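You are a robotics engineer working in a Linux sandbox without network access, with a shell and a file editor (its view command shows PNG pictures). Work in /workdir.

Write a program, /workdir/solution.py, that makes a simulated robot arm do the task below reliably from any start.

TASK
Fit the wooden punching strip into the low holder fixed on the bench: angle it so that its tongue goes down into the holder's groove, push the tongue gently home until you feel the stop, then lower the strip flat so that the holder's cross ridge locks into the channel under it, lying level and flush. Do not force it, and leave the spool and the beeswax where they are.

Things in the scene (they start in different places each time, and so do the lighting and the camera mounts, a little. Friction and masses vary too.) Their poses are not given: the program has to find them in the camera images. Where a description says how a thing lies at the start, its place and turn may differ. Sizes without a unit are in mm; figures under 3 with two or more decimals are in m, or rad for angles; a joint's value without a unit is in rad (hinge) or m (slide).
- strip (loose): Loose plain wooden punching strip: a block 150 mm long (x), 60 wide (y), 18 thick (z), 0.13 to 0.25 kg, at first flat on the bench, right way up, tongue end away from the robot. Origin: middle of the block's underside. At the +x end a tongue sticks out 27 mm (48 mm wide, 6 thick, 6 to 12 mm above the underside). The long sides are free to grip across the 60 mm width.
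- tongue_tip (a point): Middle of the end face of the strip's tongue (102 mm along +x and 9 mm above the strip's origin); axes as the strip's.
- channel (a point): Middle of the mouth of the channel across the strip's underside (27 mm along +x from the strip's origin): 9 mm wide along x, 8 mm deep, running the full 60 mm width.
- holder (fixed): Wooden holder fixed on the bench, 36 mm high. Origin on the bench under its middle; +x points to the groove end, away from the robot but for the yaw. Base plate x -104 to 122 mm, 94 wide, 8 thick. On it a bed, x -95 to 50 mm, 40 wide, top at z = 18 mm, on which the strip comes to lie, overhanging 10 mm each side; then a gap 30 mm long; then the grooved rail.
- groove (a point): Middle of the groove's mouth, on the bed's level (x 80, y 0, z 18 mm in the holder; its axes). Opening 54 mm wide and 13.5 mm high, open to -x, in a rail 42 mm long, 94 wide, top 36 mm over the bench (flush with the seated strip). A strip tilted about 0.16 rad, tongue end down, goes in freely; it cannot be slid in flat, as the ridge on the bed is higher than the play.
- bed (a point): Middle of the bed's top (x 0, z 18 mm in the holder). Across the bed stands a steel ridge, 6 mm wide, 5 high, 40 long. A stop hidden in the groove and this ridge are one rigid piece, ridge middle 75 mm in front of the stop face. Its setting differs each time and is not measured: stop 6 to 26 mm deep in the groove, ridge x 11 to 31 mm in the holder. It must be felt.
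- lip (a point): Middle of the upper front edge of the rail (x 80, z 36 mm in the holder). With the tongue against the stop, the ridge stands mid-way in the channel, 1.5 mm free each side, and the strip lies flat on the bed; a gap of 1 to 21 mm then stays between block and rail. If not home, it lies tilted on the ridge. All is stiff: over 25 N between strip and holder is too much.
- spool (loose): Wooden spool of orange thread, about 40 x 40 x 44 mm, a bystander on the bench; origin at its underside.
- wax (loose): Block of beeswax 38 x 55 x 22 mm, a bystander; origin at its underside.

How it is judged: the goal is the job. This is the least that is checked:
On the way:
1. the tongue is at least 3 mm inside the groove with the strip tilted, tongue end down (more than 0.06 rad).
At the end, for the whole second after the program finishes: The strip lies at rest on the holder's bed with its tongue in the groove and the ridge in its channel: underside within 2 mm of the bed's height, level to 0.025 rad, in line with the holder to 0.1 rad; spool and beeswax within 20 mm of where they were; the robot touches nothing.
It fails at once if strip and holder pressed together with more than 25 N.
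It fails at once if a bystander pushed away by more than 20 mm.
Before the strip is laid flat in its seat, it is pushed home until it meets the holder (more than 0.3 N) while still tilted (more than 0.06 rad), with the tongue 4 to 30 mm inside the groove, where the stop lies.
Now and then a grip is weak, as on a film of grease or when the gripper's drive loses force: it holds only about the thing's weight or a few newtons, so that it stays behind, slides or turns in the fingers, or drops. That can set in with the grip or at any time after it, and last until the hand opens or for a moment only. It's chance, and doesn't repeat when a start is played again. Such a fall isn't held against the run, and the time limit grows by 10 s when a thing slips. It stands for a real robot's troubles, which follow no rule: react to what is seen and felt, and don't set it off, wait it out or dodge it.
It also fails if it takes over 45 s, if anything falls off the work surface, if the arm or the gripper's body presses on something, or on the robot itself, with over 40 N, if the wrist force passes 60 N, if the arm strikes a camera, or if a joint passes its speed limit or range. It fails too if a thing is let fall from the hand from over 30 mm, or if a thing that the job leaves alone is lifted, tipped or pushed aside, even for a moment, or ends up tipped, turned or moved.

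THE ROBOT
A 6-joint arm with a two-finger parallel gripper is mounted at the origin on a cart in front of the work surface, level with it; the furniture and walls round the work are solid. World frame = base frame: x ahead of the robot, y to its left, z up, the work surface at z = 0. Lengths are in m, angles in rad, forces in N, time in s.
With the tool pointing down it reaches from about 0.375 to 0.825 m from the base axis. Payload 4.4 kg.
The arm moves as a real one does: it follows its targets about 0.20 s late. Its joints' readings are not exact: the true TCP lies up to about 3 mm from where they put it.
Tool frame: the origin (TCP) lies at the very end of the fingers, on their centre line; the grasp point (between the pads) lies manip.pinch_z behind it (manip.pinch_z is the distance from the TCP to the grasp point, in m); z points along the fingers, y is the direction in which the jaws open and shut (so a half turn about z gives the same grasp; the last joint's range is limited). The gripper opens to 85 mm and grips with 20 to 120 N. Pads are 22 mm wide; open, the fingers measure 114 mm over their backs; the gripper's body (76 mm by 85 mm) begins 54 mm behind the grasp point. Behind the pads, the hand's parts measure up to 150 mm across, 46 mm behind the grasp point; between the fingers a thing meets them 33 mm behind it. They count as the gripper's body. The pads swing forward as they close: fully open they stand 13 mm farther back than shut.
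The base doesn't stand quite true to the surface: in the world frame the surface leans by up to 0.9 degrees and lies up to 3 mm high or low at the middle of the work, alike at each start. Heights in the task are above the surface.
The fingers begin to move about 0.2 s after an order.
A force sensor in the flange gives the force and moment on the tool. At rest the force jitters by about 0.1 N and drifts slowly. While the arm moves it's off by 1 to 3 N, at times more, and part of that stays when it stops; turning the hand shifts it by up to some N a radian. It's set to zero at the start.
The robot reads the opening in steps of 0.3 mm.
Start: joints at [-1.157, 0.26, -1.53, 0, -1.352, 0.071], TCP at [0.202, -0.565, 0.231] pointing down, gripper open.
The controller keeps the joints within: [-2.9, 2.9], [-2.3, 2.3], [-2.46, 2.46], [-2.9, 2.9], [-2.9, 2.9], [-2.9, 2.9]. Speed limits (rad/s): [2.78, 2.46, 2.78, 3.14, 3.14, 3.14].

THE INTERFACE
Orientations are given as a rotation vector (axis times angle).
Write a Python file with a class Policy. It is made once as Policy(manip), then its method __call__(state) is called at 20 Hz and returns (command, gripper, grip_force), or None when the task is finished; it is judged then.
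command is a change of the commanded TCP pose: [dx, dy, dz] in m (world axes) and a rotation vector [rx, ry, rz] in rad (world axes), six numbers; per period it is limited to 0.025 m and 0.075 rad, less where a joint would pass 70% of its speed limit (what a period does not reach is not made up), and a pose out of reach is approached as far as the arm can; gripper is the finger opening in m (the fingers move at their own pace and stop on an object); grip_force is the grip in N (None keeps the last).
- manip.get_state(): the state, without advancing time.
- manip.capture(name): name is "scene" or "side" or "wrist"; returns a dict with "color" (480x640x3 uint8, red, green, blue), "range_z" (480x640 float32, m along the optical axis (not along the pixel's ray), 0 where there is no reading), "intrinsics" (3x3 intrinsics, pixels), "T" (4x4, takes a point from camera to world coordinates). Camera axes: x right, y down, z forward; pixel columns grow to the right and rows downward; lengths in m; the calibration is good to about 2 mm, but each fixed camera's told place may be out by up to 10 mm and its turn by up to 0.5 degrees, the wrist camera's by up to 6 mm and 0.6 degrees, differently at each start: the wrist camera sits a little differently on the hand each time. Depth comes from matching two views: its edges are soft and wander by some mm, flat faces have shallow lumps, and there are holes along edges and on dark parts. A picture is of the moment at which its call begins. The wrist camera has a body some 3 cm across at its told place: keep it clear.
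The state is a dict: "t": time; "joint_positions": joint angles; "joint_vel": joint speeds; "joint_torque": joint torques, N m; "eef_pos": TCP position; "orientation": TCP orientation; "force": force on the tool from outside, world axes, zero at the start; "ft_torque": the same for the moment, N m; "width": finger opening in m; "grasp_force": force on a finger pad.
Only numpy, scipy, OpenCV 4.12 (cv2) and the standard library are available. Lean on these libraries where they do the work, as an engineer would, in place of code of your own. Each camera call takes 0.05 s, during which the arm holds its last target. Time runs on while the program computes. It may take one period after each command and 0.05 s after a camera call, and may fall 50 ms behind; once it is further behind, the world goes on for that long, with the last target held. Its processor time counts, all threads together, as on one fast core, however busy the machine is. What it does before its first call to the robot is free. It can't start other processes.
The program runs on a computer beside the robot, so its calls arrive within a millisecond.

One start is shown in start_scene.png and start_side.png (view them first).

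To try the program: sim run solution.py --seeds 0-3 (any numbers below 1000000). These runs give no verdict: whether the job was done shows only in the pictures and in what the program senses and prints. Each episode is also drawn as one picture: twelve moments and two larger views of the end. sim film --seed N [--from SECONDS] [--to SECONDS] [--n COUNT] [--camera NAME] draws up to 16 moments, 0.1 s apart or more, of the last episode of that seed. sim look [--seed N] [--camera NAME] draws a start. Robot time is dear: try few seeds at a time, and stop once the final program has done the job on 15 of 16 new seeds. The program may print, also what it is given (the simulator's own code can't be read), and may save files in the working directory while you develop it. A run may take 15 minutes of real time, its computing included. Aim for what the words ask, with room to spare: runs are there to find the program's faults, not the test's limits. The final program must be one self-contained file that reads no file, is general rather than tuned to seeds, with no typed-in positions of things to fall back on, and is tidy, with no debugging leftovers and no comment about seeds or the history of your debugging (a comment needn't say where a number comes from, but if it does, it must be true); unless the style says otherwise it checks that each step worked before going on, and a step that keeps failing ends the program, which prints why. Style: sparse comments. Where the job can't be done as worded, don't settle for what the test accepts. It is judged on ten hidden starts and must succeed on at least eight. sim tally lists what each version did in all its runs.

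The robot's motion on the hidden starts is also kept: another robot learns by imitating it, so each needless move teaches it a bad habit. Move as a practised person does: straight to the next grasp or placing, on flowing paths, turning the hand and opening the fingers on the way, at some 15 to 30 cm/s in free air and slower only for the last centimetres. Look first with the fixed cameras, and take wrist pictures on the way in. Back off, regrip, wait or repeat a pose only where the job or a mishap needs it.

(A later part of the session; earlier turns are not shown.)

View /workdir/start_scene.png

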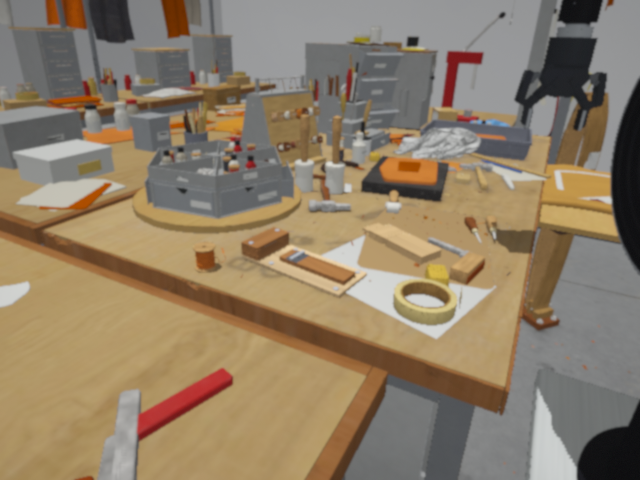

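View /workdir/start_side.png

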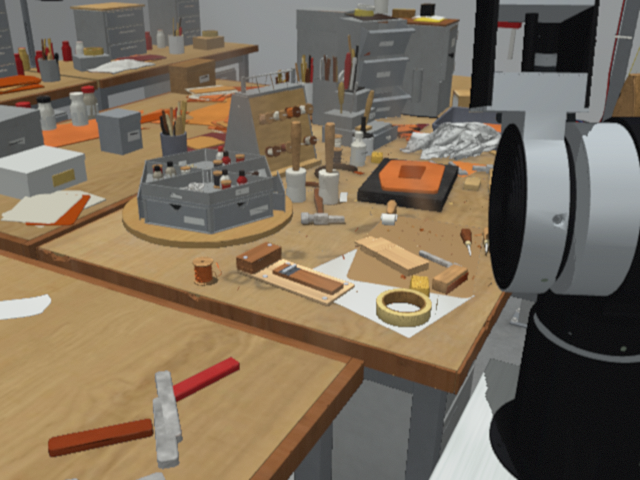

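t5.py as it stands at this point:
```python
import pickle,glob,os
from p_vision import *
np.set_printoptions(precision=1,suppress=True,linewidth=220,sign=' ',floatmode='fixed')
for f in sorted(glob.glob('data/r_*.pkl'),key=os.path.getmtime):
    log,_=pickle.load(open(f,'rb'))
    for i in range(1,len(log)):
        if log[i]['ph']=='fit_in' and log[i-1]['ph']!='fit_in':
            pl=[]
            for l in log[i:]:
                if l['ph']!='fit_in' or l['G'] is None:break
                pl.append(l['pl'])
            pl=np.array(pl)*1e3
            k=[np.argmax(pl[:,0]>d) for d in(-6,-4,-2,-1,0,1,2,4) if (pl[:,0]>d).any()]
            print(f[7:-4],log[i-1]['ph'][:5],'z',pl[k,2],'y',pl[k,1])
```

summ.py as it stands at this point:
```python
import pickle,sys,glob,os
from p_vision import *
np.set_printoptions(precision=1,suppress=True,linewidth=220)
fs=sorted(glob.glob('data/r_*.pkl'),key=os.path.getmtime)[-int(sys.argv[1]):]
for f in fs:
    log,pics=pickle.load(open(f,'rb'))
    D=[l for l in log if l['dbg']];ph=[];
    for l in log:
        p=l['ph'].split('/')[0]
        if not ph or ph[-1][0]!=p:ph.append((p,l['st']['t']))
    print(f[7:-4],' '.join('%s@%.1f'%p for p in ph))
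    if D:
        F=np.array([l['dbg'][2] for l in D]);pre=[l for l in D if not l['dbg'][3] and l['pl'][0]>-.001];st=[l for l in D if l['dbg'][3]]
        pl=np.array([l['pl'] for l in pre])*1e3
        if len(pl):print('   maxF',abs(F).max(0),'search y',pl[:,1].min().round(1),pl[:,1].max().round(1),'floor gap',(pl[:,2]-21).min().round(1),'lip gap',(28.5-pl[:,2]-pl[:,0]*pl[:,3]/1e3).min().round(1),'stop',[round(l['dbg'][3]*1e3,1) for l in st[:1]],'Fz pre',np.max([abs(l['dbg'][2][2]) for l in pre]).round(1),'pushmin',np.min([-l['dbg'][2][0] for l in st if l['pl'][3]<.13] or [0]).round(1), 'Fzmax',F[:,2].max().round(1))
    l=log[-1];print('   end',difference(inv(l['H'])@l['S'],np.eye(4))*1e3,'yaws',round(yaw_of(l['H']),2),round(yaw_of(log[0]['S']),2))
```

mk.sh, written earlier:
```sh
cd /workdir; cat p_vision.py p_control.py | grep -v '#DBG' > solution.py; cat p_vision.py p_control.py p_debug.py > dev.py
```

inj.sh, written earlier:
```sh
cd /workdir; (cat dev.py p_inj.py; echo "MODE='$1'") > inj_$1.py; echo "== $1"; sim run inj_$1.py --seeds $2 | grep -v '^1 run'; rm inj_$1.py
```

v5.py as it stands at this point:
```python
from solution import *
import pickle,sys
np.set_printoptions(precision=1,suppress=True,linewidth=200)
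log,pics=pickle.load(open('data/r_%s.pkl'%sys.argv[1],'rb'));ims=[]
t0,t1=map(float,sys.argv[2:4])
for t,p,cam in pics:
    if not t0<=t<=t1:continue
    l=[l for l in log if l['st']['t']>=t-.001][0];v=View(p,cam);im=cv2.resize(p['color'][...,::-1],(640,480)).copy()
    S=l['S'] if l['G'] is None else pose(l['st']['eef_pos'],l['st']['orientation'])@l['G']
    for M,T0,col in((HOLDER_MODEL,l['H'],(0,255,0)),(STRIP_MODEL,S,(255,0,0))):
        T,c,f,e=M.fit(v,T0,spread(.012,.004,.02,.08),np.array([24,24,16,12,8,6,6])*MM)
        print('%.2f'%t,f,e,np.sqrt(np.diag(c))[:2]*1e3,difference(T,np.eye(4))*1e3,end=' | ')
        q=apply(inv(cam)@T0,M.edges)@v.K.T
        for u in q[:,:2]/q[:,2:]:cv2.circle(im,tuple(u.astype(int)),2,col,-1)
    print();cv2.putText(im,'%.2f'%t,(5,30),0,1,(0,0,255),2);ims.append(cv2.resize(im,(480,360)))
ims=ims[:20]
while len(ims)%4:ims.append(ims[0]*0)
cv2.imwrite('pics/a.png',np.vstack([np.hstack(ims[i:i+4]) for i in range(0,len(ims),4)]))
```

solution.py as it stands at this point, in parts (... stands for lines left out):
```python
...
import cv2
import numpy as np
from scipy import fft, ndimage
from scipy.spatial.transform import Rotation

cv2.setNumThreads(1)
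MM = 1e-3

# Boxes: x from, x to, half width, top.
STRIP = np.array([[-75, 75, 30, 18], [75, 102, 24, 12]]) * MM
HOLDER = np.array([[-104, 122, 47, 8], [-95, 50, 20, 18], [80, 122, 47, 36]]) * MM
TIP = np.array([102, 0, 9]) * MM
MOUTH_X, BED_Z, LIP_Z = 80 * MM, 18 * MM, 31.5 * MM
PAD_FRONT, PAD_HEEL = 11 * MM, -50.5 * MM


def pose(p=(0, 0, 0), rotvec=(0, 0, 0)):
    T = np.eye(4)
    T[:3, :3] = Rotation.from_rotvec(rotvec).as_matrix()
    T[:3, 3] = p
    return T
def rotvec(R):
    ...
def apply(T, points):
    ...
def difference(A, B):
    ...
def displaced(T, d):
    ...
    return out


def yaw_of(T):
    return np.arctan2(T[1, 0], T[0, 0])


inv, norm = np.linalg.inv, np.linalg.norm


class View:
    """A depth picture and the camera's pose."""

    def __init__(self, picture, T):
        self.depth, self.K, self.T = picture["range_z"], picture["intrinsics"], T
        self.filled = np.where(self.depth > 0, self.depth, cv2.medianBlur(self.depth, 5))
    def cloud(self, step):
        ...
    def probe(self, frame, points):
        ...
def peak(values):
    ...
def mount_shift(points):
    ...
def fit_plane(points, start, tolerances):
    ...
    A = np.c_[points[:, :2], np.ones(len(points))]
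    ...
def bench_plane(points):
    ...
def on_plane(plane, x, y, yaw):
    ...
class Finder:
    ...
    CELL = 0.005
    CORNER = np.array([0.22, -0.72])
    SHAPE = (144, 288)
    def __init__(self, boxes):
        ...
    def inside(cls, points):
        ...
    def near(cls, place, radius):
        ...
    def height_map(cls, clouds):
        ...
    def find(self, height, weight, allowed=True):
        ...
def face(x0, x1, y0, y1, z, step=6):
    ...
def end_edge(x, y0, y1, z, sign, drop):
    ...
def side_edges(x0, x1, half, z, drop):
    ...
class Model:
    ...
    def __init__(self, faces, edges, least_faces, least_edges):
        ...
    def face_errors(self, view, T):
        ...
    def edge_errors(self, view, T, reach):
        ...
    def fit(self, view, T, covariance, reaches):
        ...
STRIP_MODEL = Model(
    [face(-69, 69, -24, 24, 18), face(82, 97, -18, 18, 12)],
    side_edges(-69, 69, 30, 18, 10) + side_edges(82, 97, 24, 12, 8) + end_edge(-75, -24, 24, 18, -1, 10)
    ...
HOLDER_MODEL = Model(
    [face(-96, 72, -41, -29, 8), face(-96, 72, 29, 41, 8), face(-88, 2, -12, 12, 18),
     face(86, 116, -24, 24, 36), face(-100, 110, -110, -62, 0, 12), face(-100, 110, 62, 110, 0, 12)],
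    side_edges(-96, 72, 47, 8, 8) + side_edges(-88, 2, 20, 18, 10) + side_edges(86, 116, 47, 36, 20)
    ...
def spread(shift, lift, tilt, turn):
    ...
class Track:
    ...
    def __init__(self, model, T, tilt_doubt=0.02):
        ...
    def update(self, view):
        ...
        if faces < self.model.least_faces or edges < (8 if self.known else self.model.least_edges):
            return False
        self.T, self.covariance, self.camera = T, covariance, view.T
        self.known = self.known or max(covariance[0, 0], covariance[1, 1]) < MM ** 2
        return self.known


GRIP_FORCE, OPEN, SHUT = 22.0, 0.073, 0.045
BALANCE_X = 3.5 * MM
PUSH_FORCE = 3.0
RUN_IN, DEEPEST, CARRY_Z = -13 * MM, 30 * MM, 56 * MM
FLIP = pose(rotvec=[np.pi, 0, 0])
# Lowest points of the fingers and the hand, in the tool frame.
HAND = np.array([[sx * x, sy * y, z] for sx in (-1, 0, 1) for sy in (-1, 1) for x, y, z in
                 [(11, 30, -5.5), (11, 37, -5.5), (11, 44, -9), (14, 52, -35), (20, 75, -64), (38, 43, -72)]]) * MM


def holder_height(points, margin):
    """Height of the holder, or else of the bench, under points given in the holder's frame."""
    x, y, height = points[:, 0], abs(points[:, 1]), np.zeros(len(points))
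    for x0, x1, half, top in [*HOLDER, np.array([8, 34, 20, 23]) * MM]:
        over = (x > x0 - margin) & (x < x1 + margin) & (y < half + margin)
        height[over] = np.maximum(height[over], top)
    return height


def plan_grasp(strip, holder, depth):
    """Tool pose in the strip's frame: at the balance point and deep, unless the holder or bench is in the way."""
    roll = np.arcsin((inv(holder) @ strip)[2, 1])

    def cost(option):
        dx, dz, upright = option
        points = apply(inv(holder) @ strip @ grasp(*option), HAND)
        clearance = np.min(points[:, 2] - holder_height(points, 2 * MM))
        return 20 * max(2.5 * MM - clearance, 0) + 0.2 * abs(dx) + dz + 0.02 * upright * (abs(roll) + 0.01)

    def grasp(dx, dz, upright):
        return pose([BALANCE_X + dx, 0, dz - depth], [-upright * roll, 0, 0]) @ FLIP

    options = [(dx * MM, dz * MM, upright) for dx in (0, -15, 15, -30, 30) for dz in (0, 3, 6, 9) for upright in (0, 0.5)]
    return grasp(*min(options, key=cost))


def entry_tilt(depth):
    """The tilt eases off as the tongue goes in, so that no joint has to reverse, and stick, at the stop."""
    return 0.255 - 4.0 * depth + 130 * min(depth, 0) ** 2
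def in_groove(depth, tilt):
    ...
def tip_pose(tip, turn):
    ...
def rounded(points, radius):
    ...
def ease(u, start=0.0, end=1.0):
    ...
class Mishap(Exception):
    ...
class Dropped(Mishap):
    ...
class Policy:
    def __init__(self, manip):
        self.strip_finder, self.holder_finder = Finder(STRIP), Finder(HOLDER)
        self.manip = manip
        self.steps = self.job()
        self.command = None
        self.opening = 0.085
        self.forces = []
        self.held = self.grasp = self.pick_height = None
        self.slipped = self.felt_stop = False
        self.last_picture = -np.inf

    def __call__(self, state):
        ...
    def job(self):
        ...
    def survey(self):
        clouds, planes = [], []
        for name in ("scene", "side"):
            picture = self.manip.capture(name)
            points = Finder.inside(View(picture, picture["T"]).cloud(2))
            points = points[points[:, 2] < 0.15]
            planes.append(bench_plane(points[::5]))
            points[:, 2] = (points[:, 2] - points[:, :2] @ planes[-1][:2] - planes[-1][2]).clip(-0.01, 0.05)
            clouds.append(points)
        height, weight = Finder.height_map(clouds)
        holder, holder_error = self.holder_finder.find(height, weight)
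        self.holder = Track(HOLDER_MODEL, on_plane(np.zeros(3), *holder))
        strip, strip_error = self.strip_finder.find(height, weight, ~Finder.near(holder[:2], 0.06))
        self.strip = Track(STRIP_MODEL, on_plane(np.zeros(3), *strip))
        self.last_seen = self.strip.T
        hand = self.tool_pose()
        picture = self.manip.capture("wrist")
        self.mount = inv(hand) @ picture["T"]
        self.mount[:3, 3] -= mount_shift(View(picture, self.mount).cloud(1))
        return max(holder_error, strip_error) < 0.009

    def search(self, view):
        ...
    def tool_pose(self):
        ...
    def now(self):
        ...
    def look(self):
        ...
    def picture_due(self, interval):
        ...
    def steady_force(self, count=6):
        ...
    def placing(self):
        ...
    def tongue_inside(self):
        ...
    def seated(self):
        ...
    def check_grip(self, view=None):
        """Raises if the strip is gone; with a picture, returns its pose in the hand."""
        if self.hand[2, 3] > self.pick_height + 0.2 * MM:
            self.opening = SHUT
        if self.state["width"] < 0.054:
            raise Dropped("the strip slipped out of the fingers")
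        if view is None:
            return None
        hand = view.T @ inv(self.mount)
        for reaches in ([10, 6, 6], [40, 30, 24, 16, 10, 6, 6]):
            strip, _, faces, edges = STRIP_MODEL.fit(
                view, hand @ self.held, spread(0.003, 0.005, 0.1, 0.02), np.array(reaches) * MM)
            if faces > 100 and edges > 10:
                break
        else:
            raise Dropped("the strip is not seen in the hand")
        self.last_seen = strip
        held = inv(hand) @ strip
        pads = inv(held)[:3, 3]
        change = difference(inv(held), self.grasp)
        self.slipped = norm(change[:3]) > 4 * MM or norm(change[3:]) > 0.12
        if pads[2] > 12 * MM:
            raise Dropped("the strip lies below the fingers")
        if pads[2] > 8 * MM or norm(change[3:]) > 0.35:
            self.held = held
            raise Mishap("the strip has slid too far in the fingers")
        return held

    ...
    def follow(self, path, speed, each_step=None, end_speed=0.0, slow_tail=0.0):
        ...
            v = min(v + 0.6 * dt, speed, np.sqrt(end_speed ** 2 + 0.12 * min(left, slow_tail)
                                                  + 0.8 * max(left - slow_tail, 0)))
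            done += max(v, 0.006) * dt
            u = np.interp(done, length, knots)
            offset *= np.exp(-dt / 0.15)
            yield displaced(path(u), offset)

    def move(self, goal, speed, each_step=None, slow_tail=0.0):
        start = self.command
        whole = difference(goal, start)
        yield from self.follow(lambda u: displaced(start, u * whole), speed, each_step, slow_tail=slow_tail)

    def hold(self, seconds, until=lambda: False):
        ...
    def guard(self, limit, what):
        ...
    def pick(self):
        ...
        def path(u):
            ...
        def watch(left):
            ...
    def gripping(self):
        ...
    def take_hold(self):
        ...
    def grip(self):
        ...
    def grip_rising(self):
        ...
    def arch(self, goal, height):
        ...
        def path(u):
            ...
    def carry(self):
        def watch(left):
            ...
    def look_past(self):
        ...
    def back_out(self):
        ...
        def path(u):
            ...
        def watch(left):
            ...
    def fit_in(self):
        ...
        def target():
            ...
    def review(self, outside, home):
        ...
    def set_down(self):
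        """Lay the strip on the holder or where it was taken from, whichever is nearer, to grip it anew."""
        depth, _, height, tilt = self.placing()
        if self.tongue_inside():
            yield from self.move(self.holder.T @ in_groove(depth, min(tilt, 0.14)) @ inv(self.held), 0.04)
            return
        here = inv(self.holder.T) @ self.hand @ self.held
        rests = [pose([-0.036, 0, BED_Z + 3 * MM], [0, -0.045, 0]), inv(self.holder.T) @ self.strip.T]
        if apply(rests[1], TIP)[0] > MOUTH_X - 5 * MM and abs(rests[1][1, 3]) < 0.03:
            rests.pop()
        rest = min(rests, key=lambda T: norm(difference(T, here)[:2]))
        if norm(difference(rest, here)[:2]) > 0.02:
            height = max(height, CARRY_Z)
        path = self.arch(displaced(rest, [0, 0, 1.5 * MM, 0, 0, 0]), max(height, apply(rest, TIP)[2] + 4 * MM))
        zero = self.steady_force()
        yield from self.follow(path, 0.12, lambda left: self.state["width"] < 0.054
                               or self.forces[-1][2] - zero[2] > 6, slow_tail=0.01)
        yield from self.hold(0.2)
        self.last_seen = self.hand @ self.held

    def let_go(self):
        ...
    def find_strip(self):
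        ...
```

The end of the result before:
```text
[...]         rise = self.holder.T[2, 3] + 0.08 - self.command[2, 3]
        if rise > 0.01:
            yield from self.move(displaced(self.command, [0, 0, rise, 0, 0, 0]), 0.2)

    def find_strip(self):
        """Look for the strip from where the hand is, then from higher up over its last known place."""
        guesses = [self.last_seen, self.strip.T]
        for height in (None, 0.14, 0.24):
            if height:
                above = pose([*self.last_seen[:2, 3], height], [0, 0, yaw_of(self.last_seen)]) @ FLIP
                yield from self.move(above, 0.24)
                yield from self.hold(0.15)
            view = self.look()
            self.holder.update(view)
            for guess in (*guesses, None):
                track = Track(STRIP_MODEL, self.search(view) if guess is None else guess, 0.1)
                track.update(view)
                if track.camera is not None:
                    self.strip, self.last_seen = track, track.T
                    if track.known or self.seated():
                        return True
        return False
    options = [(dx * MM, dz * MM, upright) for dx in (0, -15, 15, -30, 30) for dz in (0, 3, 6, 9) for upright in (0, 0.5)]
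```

```bash
cd /workdir; python3 - <<'E'
s=open('p_control.py').read();v=open('p_vision.py').read()
a=s.index('        hand = view.T @ inv(self.mount)');b=s.index('    # Moving')
s=s[:a]+'''        hand = view.T @ inv(self.mount)
        pinched = self.state["grasp_force"] > 1 and self.state["width"] < 0.062
        wide = [40, 30, 24, 16, 10, 6, 6]
        for swing, reaches in [(0, [10, 6, 6]), (0, wide), (-0.4, wide), (0.4, wide)]:
            strip, _, faces, edges = STRIP_MODEL.fit(view, hand @ pose(rotvec=[0, swing, 0]) @ self.held,
                                                     spread(0.003, 0.005, 0.1, 0.02), np.array(reaches) * MM)
            if faces > 100 and edges > 10:
                break
        else:
            self.slipped = True
            raise (Mishap if pinched else Dropped)("the strip is not seen in the hand")
        self.last_seen, held = strip, inv(hand) @ strip
        finger_height, change = inv(held)[2, 3], difference(inv(held), self.grasp)
        self.slipped = norm(change[:3]) > 4 * MM or norm(change[3:]) > 0.12
        if finger_height > 8 * MM or norm(change[3:]) > 0.35:
            self.held, self.slipped = held, True
            raise (Mishap if pinched else Dropped)("the strip has slid in the fingers")
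        return held

'''+s[b:]
s=s.replace("def move(self, goal, speed, each_step=None, slow_tail=0.0):","def move(self, goal, speed, each_step=None):").replace("speed, each_step, slow_tail=slow_tail)","speed, each_step)")
s=s.replace('''        depth, _, height, tilt = self.placing()
        if self.tongue_inside():
            yield from self.move(self.holder.T @ in_groove(depth, min(tilt, 0.14)) @ inv(self.held), 0.04)
            return
''','''        def landed(left):
            return self.state["width"] < 0.054 or self.forces[-1][2] - zero[2] > 5

        zero = self.steady_force()
        depth, _, height, tilt = self.placing()
        if self.tongue_inside():
            yield from self.move(self.holder.T @ in_groove(depth, min(tilt, 0.14)) @ inv(self.held), 0.04, landed)
            return
''').replace('''        zero = self.steady_force()
        yield from self.follow(path, 0.12, lambda left: self.state["width"] < 0.054
                               or self.forces[-1][2] - zero[2] > 6, slow_tail=0.01)
        yield from self.hold(0.2)
''','''        yield from self.follow(path, 0.12, landed, slow_tail=0.01)
        if landed(0):
            yield self.hand
        yield from self.hold(0.2)
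''')
s=s.replace("        clouds, planes = [], []\n","        clouds = []\n").replace("planes.append(bench_plane(points[::5]))","plane = bench_plane(points[::5])").replace("planes[-1]","plane")
s=s.replace("    options = [(dx * MM, dz * MM, upright) for dx in (0, -15, 15, -30, 30) for dz in (0, 3, 6, 9) for upright in (0, 0.5)]","    options = [(dx * MM, dz * MM, upright)\n               for dx in (0, -15, 15, -30, 30) for dz in (0, 3, 6, 9) for upright in (0, 0.5)]")
a=s.index("GRIP_FORCE, OPEN");b=s.index("def holder_height")
consts=s[a:b];s=s[:a]+s[b:]
consts=consts.replace("FLIP = pose(rotvec=[np.pi, 0, 0])","FLIP = np.diag([1.0, -1, -1, 1])").replace("PUSH_FORCE = 3.0\n","").replace("GRIP_FORCE, OPEN, SHUT = 22.0, 0.073, 0.045","GRIP_FORCE, PUSH_FORCE = 22.0, 3.0\nOPEN, SHUT = 0.073, 0.045")
v=v.replace("PAD_FRONT, PAD_HEEL = 11 * MM, -50.5 * MM\n\n\n","PAD_FRONT, PAD_HEEL = 11 * MM, -50.5 * MM\n"+consts)
v=v.replace("\n\ninv, norm = np.linalg.inv, np.linalg.norm\n","").replace("MM = 1e-3\n","inv, norm = np.linalg.inv, np.linalg.norm\nMM = 1e-3\n")
v=v.replace("STRIP = np.array","STRIP = np.array",1).replace("TIP = np.array([102","RIDGE_RANGE = np.array([8, 34, 20, 23]) * MM\nTIP = np.array([102")
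s=s.replace("[*HOLDER, np.array([8, 34, 20, 23]) * MM]","[*HOLDER, RIDGE_RANGE]")
s=s.replace("        self.held = self.grasp = self.pick_height = None\n","        self.held = None  # the strip's pose in the tool frame, while it is in the hand\n        self.grasp = self.pick_height = None\n")
open('p_control.py','w').write(s);open('p_vision.py','w').write(v)
E
sh mk.sh; sed -n 1,62p solution.py; sh inj.sh groove 22; sh inj.sh late 23; sh inj.sh false 20; sh inj.sh edge 24; sh inj.sh stay 25; python3 t5.py | tail -8; python3 summ.py 5
```

```text
"""Fit the punching strip into its holder: find, grasp, angle in, feel the stop, lay flat."""
import cv2
import numpy as np
from scipy import fft, ndimage
from scipy.spatial.transform import Rotation

cv2.setNumThreads(1)
inv, norm = np.linalg.inv, np.linalg.norm
MM = 1e-3

# Boxes: x from, x to, half width, top.
STRIP = np.array([[-75, 75, 30, 18], [75, 102, 24, 12]]) * MM
HOLDER = np.array([[-104, 122, 47, 8], [-95, 50, 20, 18], [80, 122, 47, 36]]) * MM
RIDGE_RANGE = np.array([8, 34, 20, 23]) * MM
TIP = np.array([102, 0, 9]) * MM
MOUTH_X, BED_Z, LIP_Z = 80 * MM, 18 * MM, 31.5 * MM
PAD_FRONT, PAD_HEEL = 11 * MM, -50.5 * MM
GRIP_FORCE, PUSH_FORCE = 22.0, 3.0
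OPEN, SHUT = 0.073, 0.045
BALANCE_X = 3.5 * MM
RUN_IN, DEEPEST, CARRY_Z = -13 * MM, 30 * MM, 56 * MM
FLIP = np.diag([1.0, -1, -1, 1])
# Lowest points of the fingers and the hand, in the tool frame.
HAND = np.array([[sx * x, sy * y, z] for sx in (-1, 0, 1) for sy in (-1, 1) for x, y, z in
                 [(11, 30, -5.5), (11, 37, -5.5), (11, 44, -9), (14, 52, -35), (20, 75, -64), (38, 43, -72)]]) * MM


def pose(p=(0, 0, 0), rotvec=(0, 0, 0)):
    T = np.eye(4)
    T[:3, :3] = Rotation.from_rotvec(rotvec).as_matrix()
    T[:3, 3] = p
    return T


def rotvec(R):
    return Rotation.from_matrix(R[:3, :3]).as_rotvec()


def apply(T, points):
    return points @ T[:3, :3].T + T[:3, 3]


def difference(A, B):
    """Shift and turn, in world axes, that take pose B to pose A."""
    return np.r_[A[:3, 3] - B[:3, 3], rotvec(A[:3, :3] @ B[:3, :3].T)]


def displaced(T, d):
    out = pose(T[:3, 3] + d[:3], d[3:])
    out[:3, :3] = out[:3, :3] @ T[:3, :3]
    return out


def yaw_of(T):
    return np.arctan2(T[1, 0], T[0, 0])


class View:
    """A depth picture and the camera's pose."""

    def __init__(self, picture, T):
        self.depth, self.K, self.T = picture["range_z"], picture["intrinsics"], T
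== groove
seed 22: ran (24.0 s)
  peaks (forces smoothed over 0.04 s; joint_speed as a share of its limit): {'wrist_N': 12.07, 'joint_speed': 0.2}
  printed:
    inject groove 7.65
    Try 1: the strip has slid in the fingers.
    Try 1 left the strip out of its seat.
    The strip is seated.
    tag 482_387 end [21.5 -0.1 27.  -2. ]
seed 22 drawn, picture: /workdir/pics/film_40_22.png
== late
seed 23: ran (20.35 s)
  peaks (forces smoothed over 0.04 s; joint_speed as a share of its limit): {'wrist_N': 15.07, 'joint_speed': 0.22}
  printed:
    inject late 5.7
    Try 1: the strip has slid in the fingers.
    Try 1 left the strip out of its seat.
    The strip is seated.
    tag 472_357 end [18.1 -0.3 26.9 -1.3]
seed 23 drawn, picture: /workdir/pics/film_41_23.png
== false
seed 20: ran (25.15 s)
  peaks (forces smoothed over 0.04 s; joint_speed as a share of its limit): {'wrist_N': 10.99, 'joint_speed': 0.24}
  printed:
    inject false 7.8
    Try 1 left the strip out of its seat.
    The strip is seated.
    tag 507_217 end [24.3  0.  27.3 -1.2]
seed 20 drawn, picture: /workdir/pics/film_42_20.png
== edge
seed 24: ran (20.9 s)
  peaks (forces smoothed over 0.04 s; joint_speed as a share of its limit): {'wrist_N': 10.56, 'joint_speed': 0.25}
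  printed:
    inject edge 5.8
    Try 1: the strip is not seen in the hand.
    Try 1 left the strip out of its seat.
    The strip is seated.
    tag 457_362 end [22.   0.3 27.2 -2.3]
seed 24 drawn, picture: /workdir/pics/film_43_24.png
== stay
seed 25: ran (17.01 s, 0.06 s of it while the program computed)
  peaks (forces smoothed over 0.04 s; joint_speed as a share of its limit): {'wrist_N': 12.58, 'joint_speed': 0.18}
  printed:
    inject stay 4.06
    Try 1: the strip has slid in the fingers.
    Try 1 left the strip out of its seat.
    The strip is seated.
    tag 582_197 end [12.  -0.2 27.1 -2.5]
seed 25 drawn, picture: /workdir/pics/film_44_25.png
537_197 carry z [ 27.1  27.7  25.3  25.0  25.2  25.4  25.4  24.9] y [ 0.5  0.4  0.5  0.6  0.5  0.6  0.3 -0.6]
482_387 carry z [ 26.3  27.6  26.6  25.1  24.6  24.7  25.2  25.0] y [-0.2 -0.6 -0.6 -0.2 -0.1 -0.2 -0.3 -0.3]
482_387 back_ z [ 26.2  27.1  25.4  24.9  24.9  25.3  25.4  24.9] y [ 0.9 -0.2 -0.2 -0.1 -0.1 -0.3 -0.3 -0.3]
472_357 carry z [ 26.9  27.1  25.0  25.2  25.4  25.6  25.4  24.8] y [-0.1 -0.7 -0.0 -0.0 -0.1 -0.2 -0.3 -0.4]
507_217 carry z [ 26.7  26.7  24.8  25.2  25.4  25.6  25.3  24.9] y [ 0.8  1.0  0.0 -0.1 -0.1 -0.2 -0.3 -0.4]
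507_217 back_ z [ 26.5  27.1  25.2  25.3  25.4  25.4  25.1  24.9] y [ 0.4  0.7 -0.2 -0.3 -0.3 -0.3 -0.3 -0.3]
457_362 carry z [ 27.0  27.3  25.4  25.1  25.1  25.2  25.3  24.9] y [-0.3 -0.6 -0.2 -0.2 -0.2 -0.3 -0.3 -0.3]
582_197 carry z [ 27.1  27.6  24.9  25.2  25.4  25.4  25.2  24.8] y [ 1.5  1.6 -0.1 -0.3 -0.3 -0.3 -0.3 -0.3]
482_387 pick@0.0 carry@4.2 fit_in@6.0 let_go@8.3 pick@9.1 back_out@12.2 fit_in@14.7 let_go@21.8 @22.6
   maxF [7.6 1.1 1.5] search y -0.4 126.6 floor gap -11.6 lip gap 1.2 stop [np.float64(21.6)] Fz pre 1.5 pushmin -0.2 Fzmax 1.5
   end [-0.4  0.4 17.8 -1.3 -2.  -5.1] yaws -0.01 0.0
472_357 pick@0.0 carry@4.1 let_go@6.1 pick@7.0 carry@10.1 fit_in@11.7 let_go@18.1 @19.0
   maxF [5.6 0.9 1.3] search y -0.4 -0.0 floor gap 2.7 lip gap 1.4 stop [np.float64(17.9)] Fz pre 0.9 pushmin -0.6 Fzmax 1.2
   end [-3.9  0.3 17.7  0.8 -1.3 -5.7] yaws 0.13 -0.4
507_217 pick@0.0 carry@3.9 fit_in@6.0 let_go@9.5 pick@10.4 back_out@13.1 fit_in@15.4 let_go@22.9 @23.8
   maxF [8.3 1.  6.2] search y -0.5 -0.1 floor gap 2.3 lip gap 1.2 stop [np.float64(4.8)] Fz pre 1.1 pushmin -0.5 Fzmax 6.2
   end [ 2.3  0.1 18.1  6.5 -1.2  0.1] yaws -0.18 0.0
457_362 pick@0.0 carry@4.5 let_go@6.2 pick@6.7 carry@9.8 fit_in@11.6 let_go@18.6 @19.6
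   maxF [8.6 1.1 1.6] search y -0.3 -0.2 floor gap 2.4 lip gap 1.2 stop [np.float64(21.9)] Fz pre 1.0 pushmin -0.4 Fzmax 1.6
   end [ 0.   0.4 17.9  3.8 -2.3 -0.6] yaws -0.02 -0.4
582_197 pick@0.0 carry@4.1 let_go@4.6 pick@5.3 carry@7.0 fit_in@9.0 let_go@14.7 @15.7
   maxF [5.9 0.8 1.1] search y -0.3 -0.3 floor gap 3.1 lip gap 1.9 stop [np.float64(11.6)] Fz pre 0.6 pushmin -0.7 Fzmax 1.1
   end [-10.    0.7  17.9   1.8  -2.5  -8.3] yaws 0.01 -0.1
```

```bash
cd /workdir; sim run solution.py --seeds 100-107 | grep -v drawn; sim run solution.py --seeds 108-115 | grep -v drawn; python3 - <<'E'
import cv2,glob,numpy as np,os
ims=[]
for s in range(100,116):
    f=max(glob.glob('pics/film_*_%d.png'%s),key=os.path.getmtime);im=cv2.imread(f)
    w=cv2.resize(im[675:,:600],(300,225));sd=cv2.resize(im[850:1030,780:1020],(300,225));x=np.hstack([w,sd]);cv2.putText(x,str(s),(5,215),0,.8,(0,0,255),2);ims.append(x)
ims+=[ims[0]*0]*2
cv2.imwrite('pics/a.png',np.vstack([np.hstack(ims[i:i+3]) for i in range(0,18,3)]))
E
```

View /workdir/pics/a.png

```text
seed 100: ran (14.5 s)
  peaks (forces smoothed over 0.04 s; joint_speed as a share of its limit): {'wrist_N': 12.49, 'joint_speed': 0.24}
  printed:
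    The strip is seated.
seed 101: ran (14.33 s, 0.08 s of it while the program computed)
  peaks (forces smoothed over 0.04 s; joint_speed as a share of its limit): {'wrist_N': 14.67, 'joint_speed': 0.2}
  printed:
    The strip is seated.
seed 102: ran (13.7 s)
  peaks (forces smoothed over 0.04 s; joint_speed as a share of its limit): {'wrist_N': 15.73, 'joint_speed': 0.19}
  printed:
    The strip is seated.
seed 103: ran (14.7 s)
  peaks (forces smoothed over 0.04 s; joint_speed as a share of its limit): {'wrist_N': 13.03, 'joint_speed': 0.22}
  printed:
    The strip is seated.
seed 104: ran (14.79 s, 0.09 s of it while the program computed)
  peaks (forces smoothed over 0.04 s; joint_speed as a share of its limit): {'wrist_N': 12.47, 'joint_speed': 0.19}
  printed:
    The strip is seated.
seed 105: ran (15.3 s)
  peaks (forces smoothed over 0.04 s; joint_speed as a share of its limit): {'wrist_N': 14.51, 'joint_speed': 0.23}
  printed:
    The strip is seated.
seed 106: ran (16.65 s)
  peaks (forces smoothed over 0.04 s; joint_speed as a share of its limit): {'wrist_N': 16.12, 'joint_speed': 0.22}
  printed:
    The strip is seated.
seed 107: ran (16.22 s, 0.07 s of it while the program computed)
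  peaks (forces smoothed over 0.04 s; joint_speed as a share of its limit): {'wrist_N': 11.61, 'joint_speed': 0.31}
  printed:
    The strip is seated.
8 run
seed 108: ran (15.07 s, 0.07 s of it while the program computed)
  peaks (forces smoothed over 0.04 s; joint_speed as a share of its limit): {'wrist_N': 13.95, 'joint_speed': 0.27}
  printed:
    The strip is seated.
seed 109: ran (16.14 s, 0.09 s of it while the program computed)
  peaks (forces smoothed over 0.04 s; joint_speed as a share of its limit): {'wrist_N': 14.09, 'joint_speed': 0.24}
  printed:
    The strip is seated.
seed 110: ran (15.57 s, 0.12 s of it while the program computed)
  peaks (forces smoothed over 0.04 s; joint_speed as a share of its limit): {'wrist_N': 13.54, 'joint_speed': 0.24}
  printed:
    The strip is seated.
seed 111: ran (14.25 s, 0.05 s of it while the program computed)
  peaks (forces smoothed over 0.04 s; joint_speed as a share of its limit): {'wrist_N': 11.73, 'joint_speed': 0.29}
  printed:
    The strip is seated.
seed 112: ran (15.35 s)
  peaks (forces smoothed over 0.04 s; joint_speed as a share of its limit): {'wrist_N': 12.9, 'joint_speed': 0.21}
  printed:
    The strip is seated.
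seed 113: ran (16.05 s)
  peaks (forces smoothed over 0.04 s; joint_speed as a share of its limit): {'wrist_N': 15.92, 'joint_speed': 0.18}
  printed:
    The strip is seated.
seed 114: ran (13.65 s)
  peaks (forces smoothed over 0.04 s; joint_speed as a share of its limit): {'wrist_N': 13.18, 'joint_speed': 0.22}
  printed:
    The strip is seated.
seed 115: ran (13.15 s)
  peaks (forces smoothed over 0.04 s; joint_speed as a share of its limit): {'wrist_N': 12.39, 'joint_speed': 0.21}
  printed:
    The strip is seated.
8 run
```

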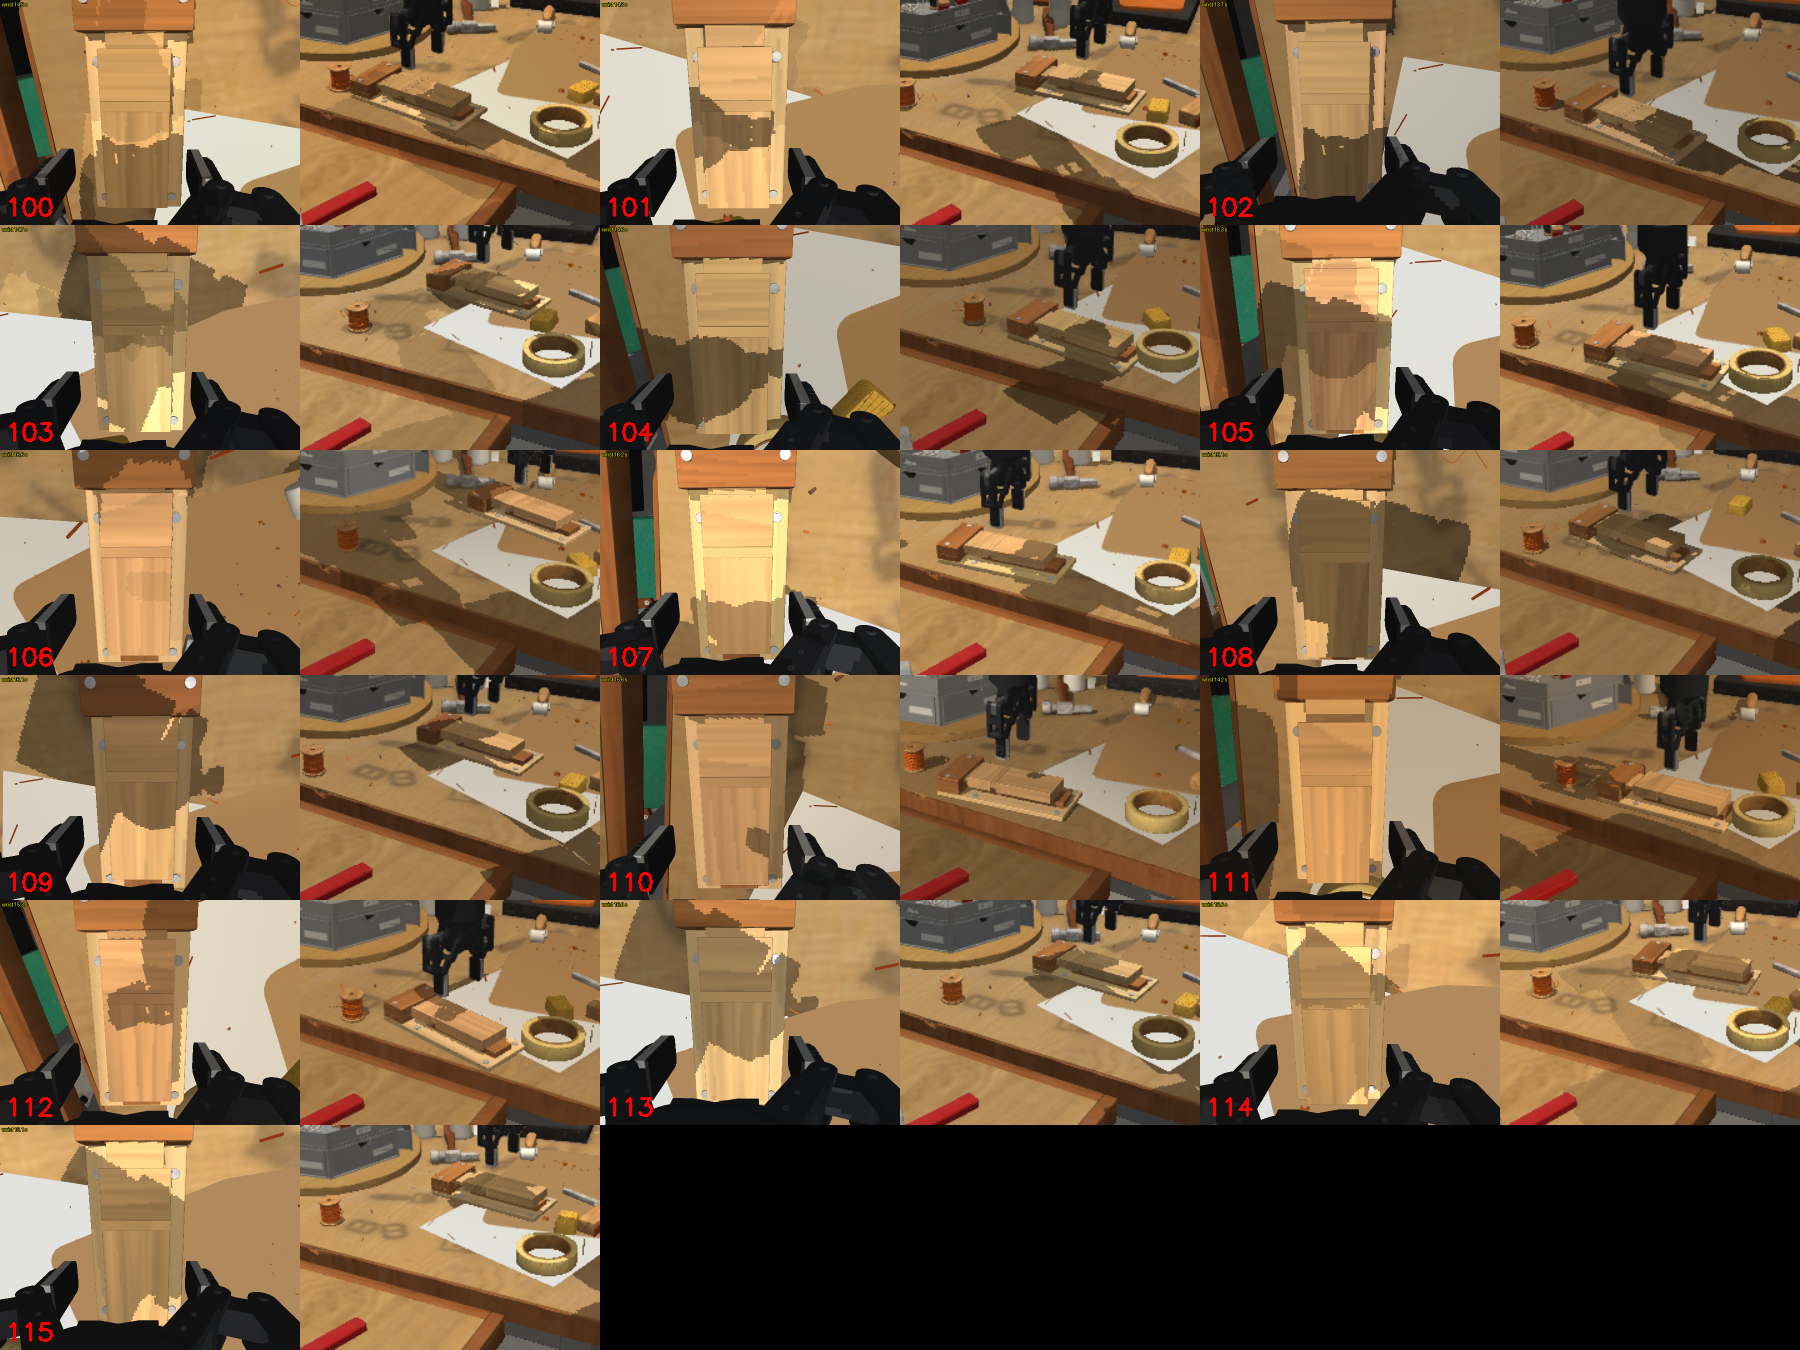

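```bash
cd /workdir; grep -n -i -E 'debug|seed|pickle|open\(|DBG' solution.py; wc -l solution.py; sim tally | tail -45
```

```text
786 solution.py
versions 1-16: 28 runs
version 17, inj_sd3.py: 1 runs, on seeds 15; peak wrist force 11 N, highest fall 1 mm, largest shift of a thing to be left alone 0 mm
version 18, inj_past.py: 1 runs, on seeds 16; peak wrist force 12 N, highest fall 0 mm, largest shift of a thing to be left alone 0 mm
version 19, inj_slick.py: 1 runs, on seeds 17; peak wrist force 7 N, highest fall 0 mm, largest shift of a thing to be left alone 0 mm
version 20, inj_lower.py: 1 runs, on seeds 18; peak wrist force 15 N, highest fall 2 mm, largest shift of a thing to be left alone 0 mm
version 21, inj_mouth.py: 1 runs, on seeds 19; peak wrist force 14 N, highest fall 0 mm, largest shift of a thing to be left alone 0 mm
version 22, dev.py: 6 runs, on seeds 16-21; peak wrist force 20 N, highest fall 0 mm, largest shift of a thing to be left alone 0 mm
version 23, inj_groove.py: 1 runs, on seeds 22; peak wrist force 12 N, highest fall 5 mm, largest shift of a thing to be left alone 0 mm
version 24, inj_late.py: 1 runs, on seeds 23; peak wrist force 15 N, highest fall 16 mm, largest shift of a thing to be left alone 0 mm
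version 25, inj_false.py: 1 runs, on seeds 20; peak wrist force 11 N, highest fall 0 mm, largest shift of a thing to be left alone 0 mm
version 26, inj_edge.py: 1 runs, on seeds 24; peak wrist force 11 N, highest fall 33 mm, largest shift of a thing to be left alone 0 mm
version 27, inj_stay.py: 1 runs, on seeds 25; peak wrist force 13 N, highest fall 0 mm, largest shift of a thing to be left alone 0 mm
version 28, solution.py as it stands: 16 runs, on seeds 100-115; peak wrist force 16 N, highest fall 0 mm, largest shift of a thing to be left alone 0 mm
```

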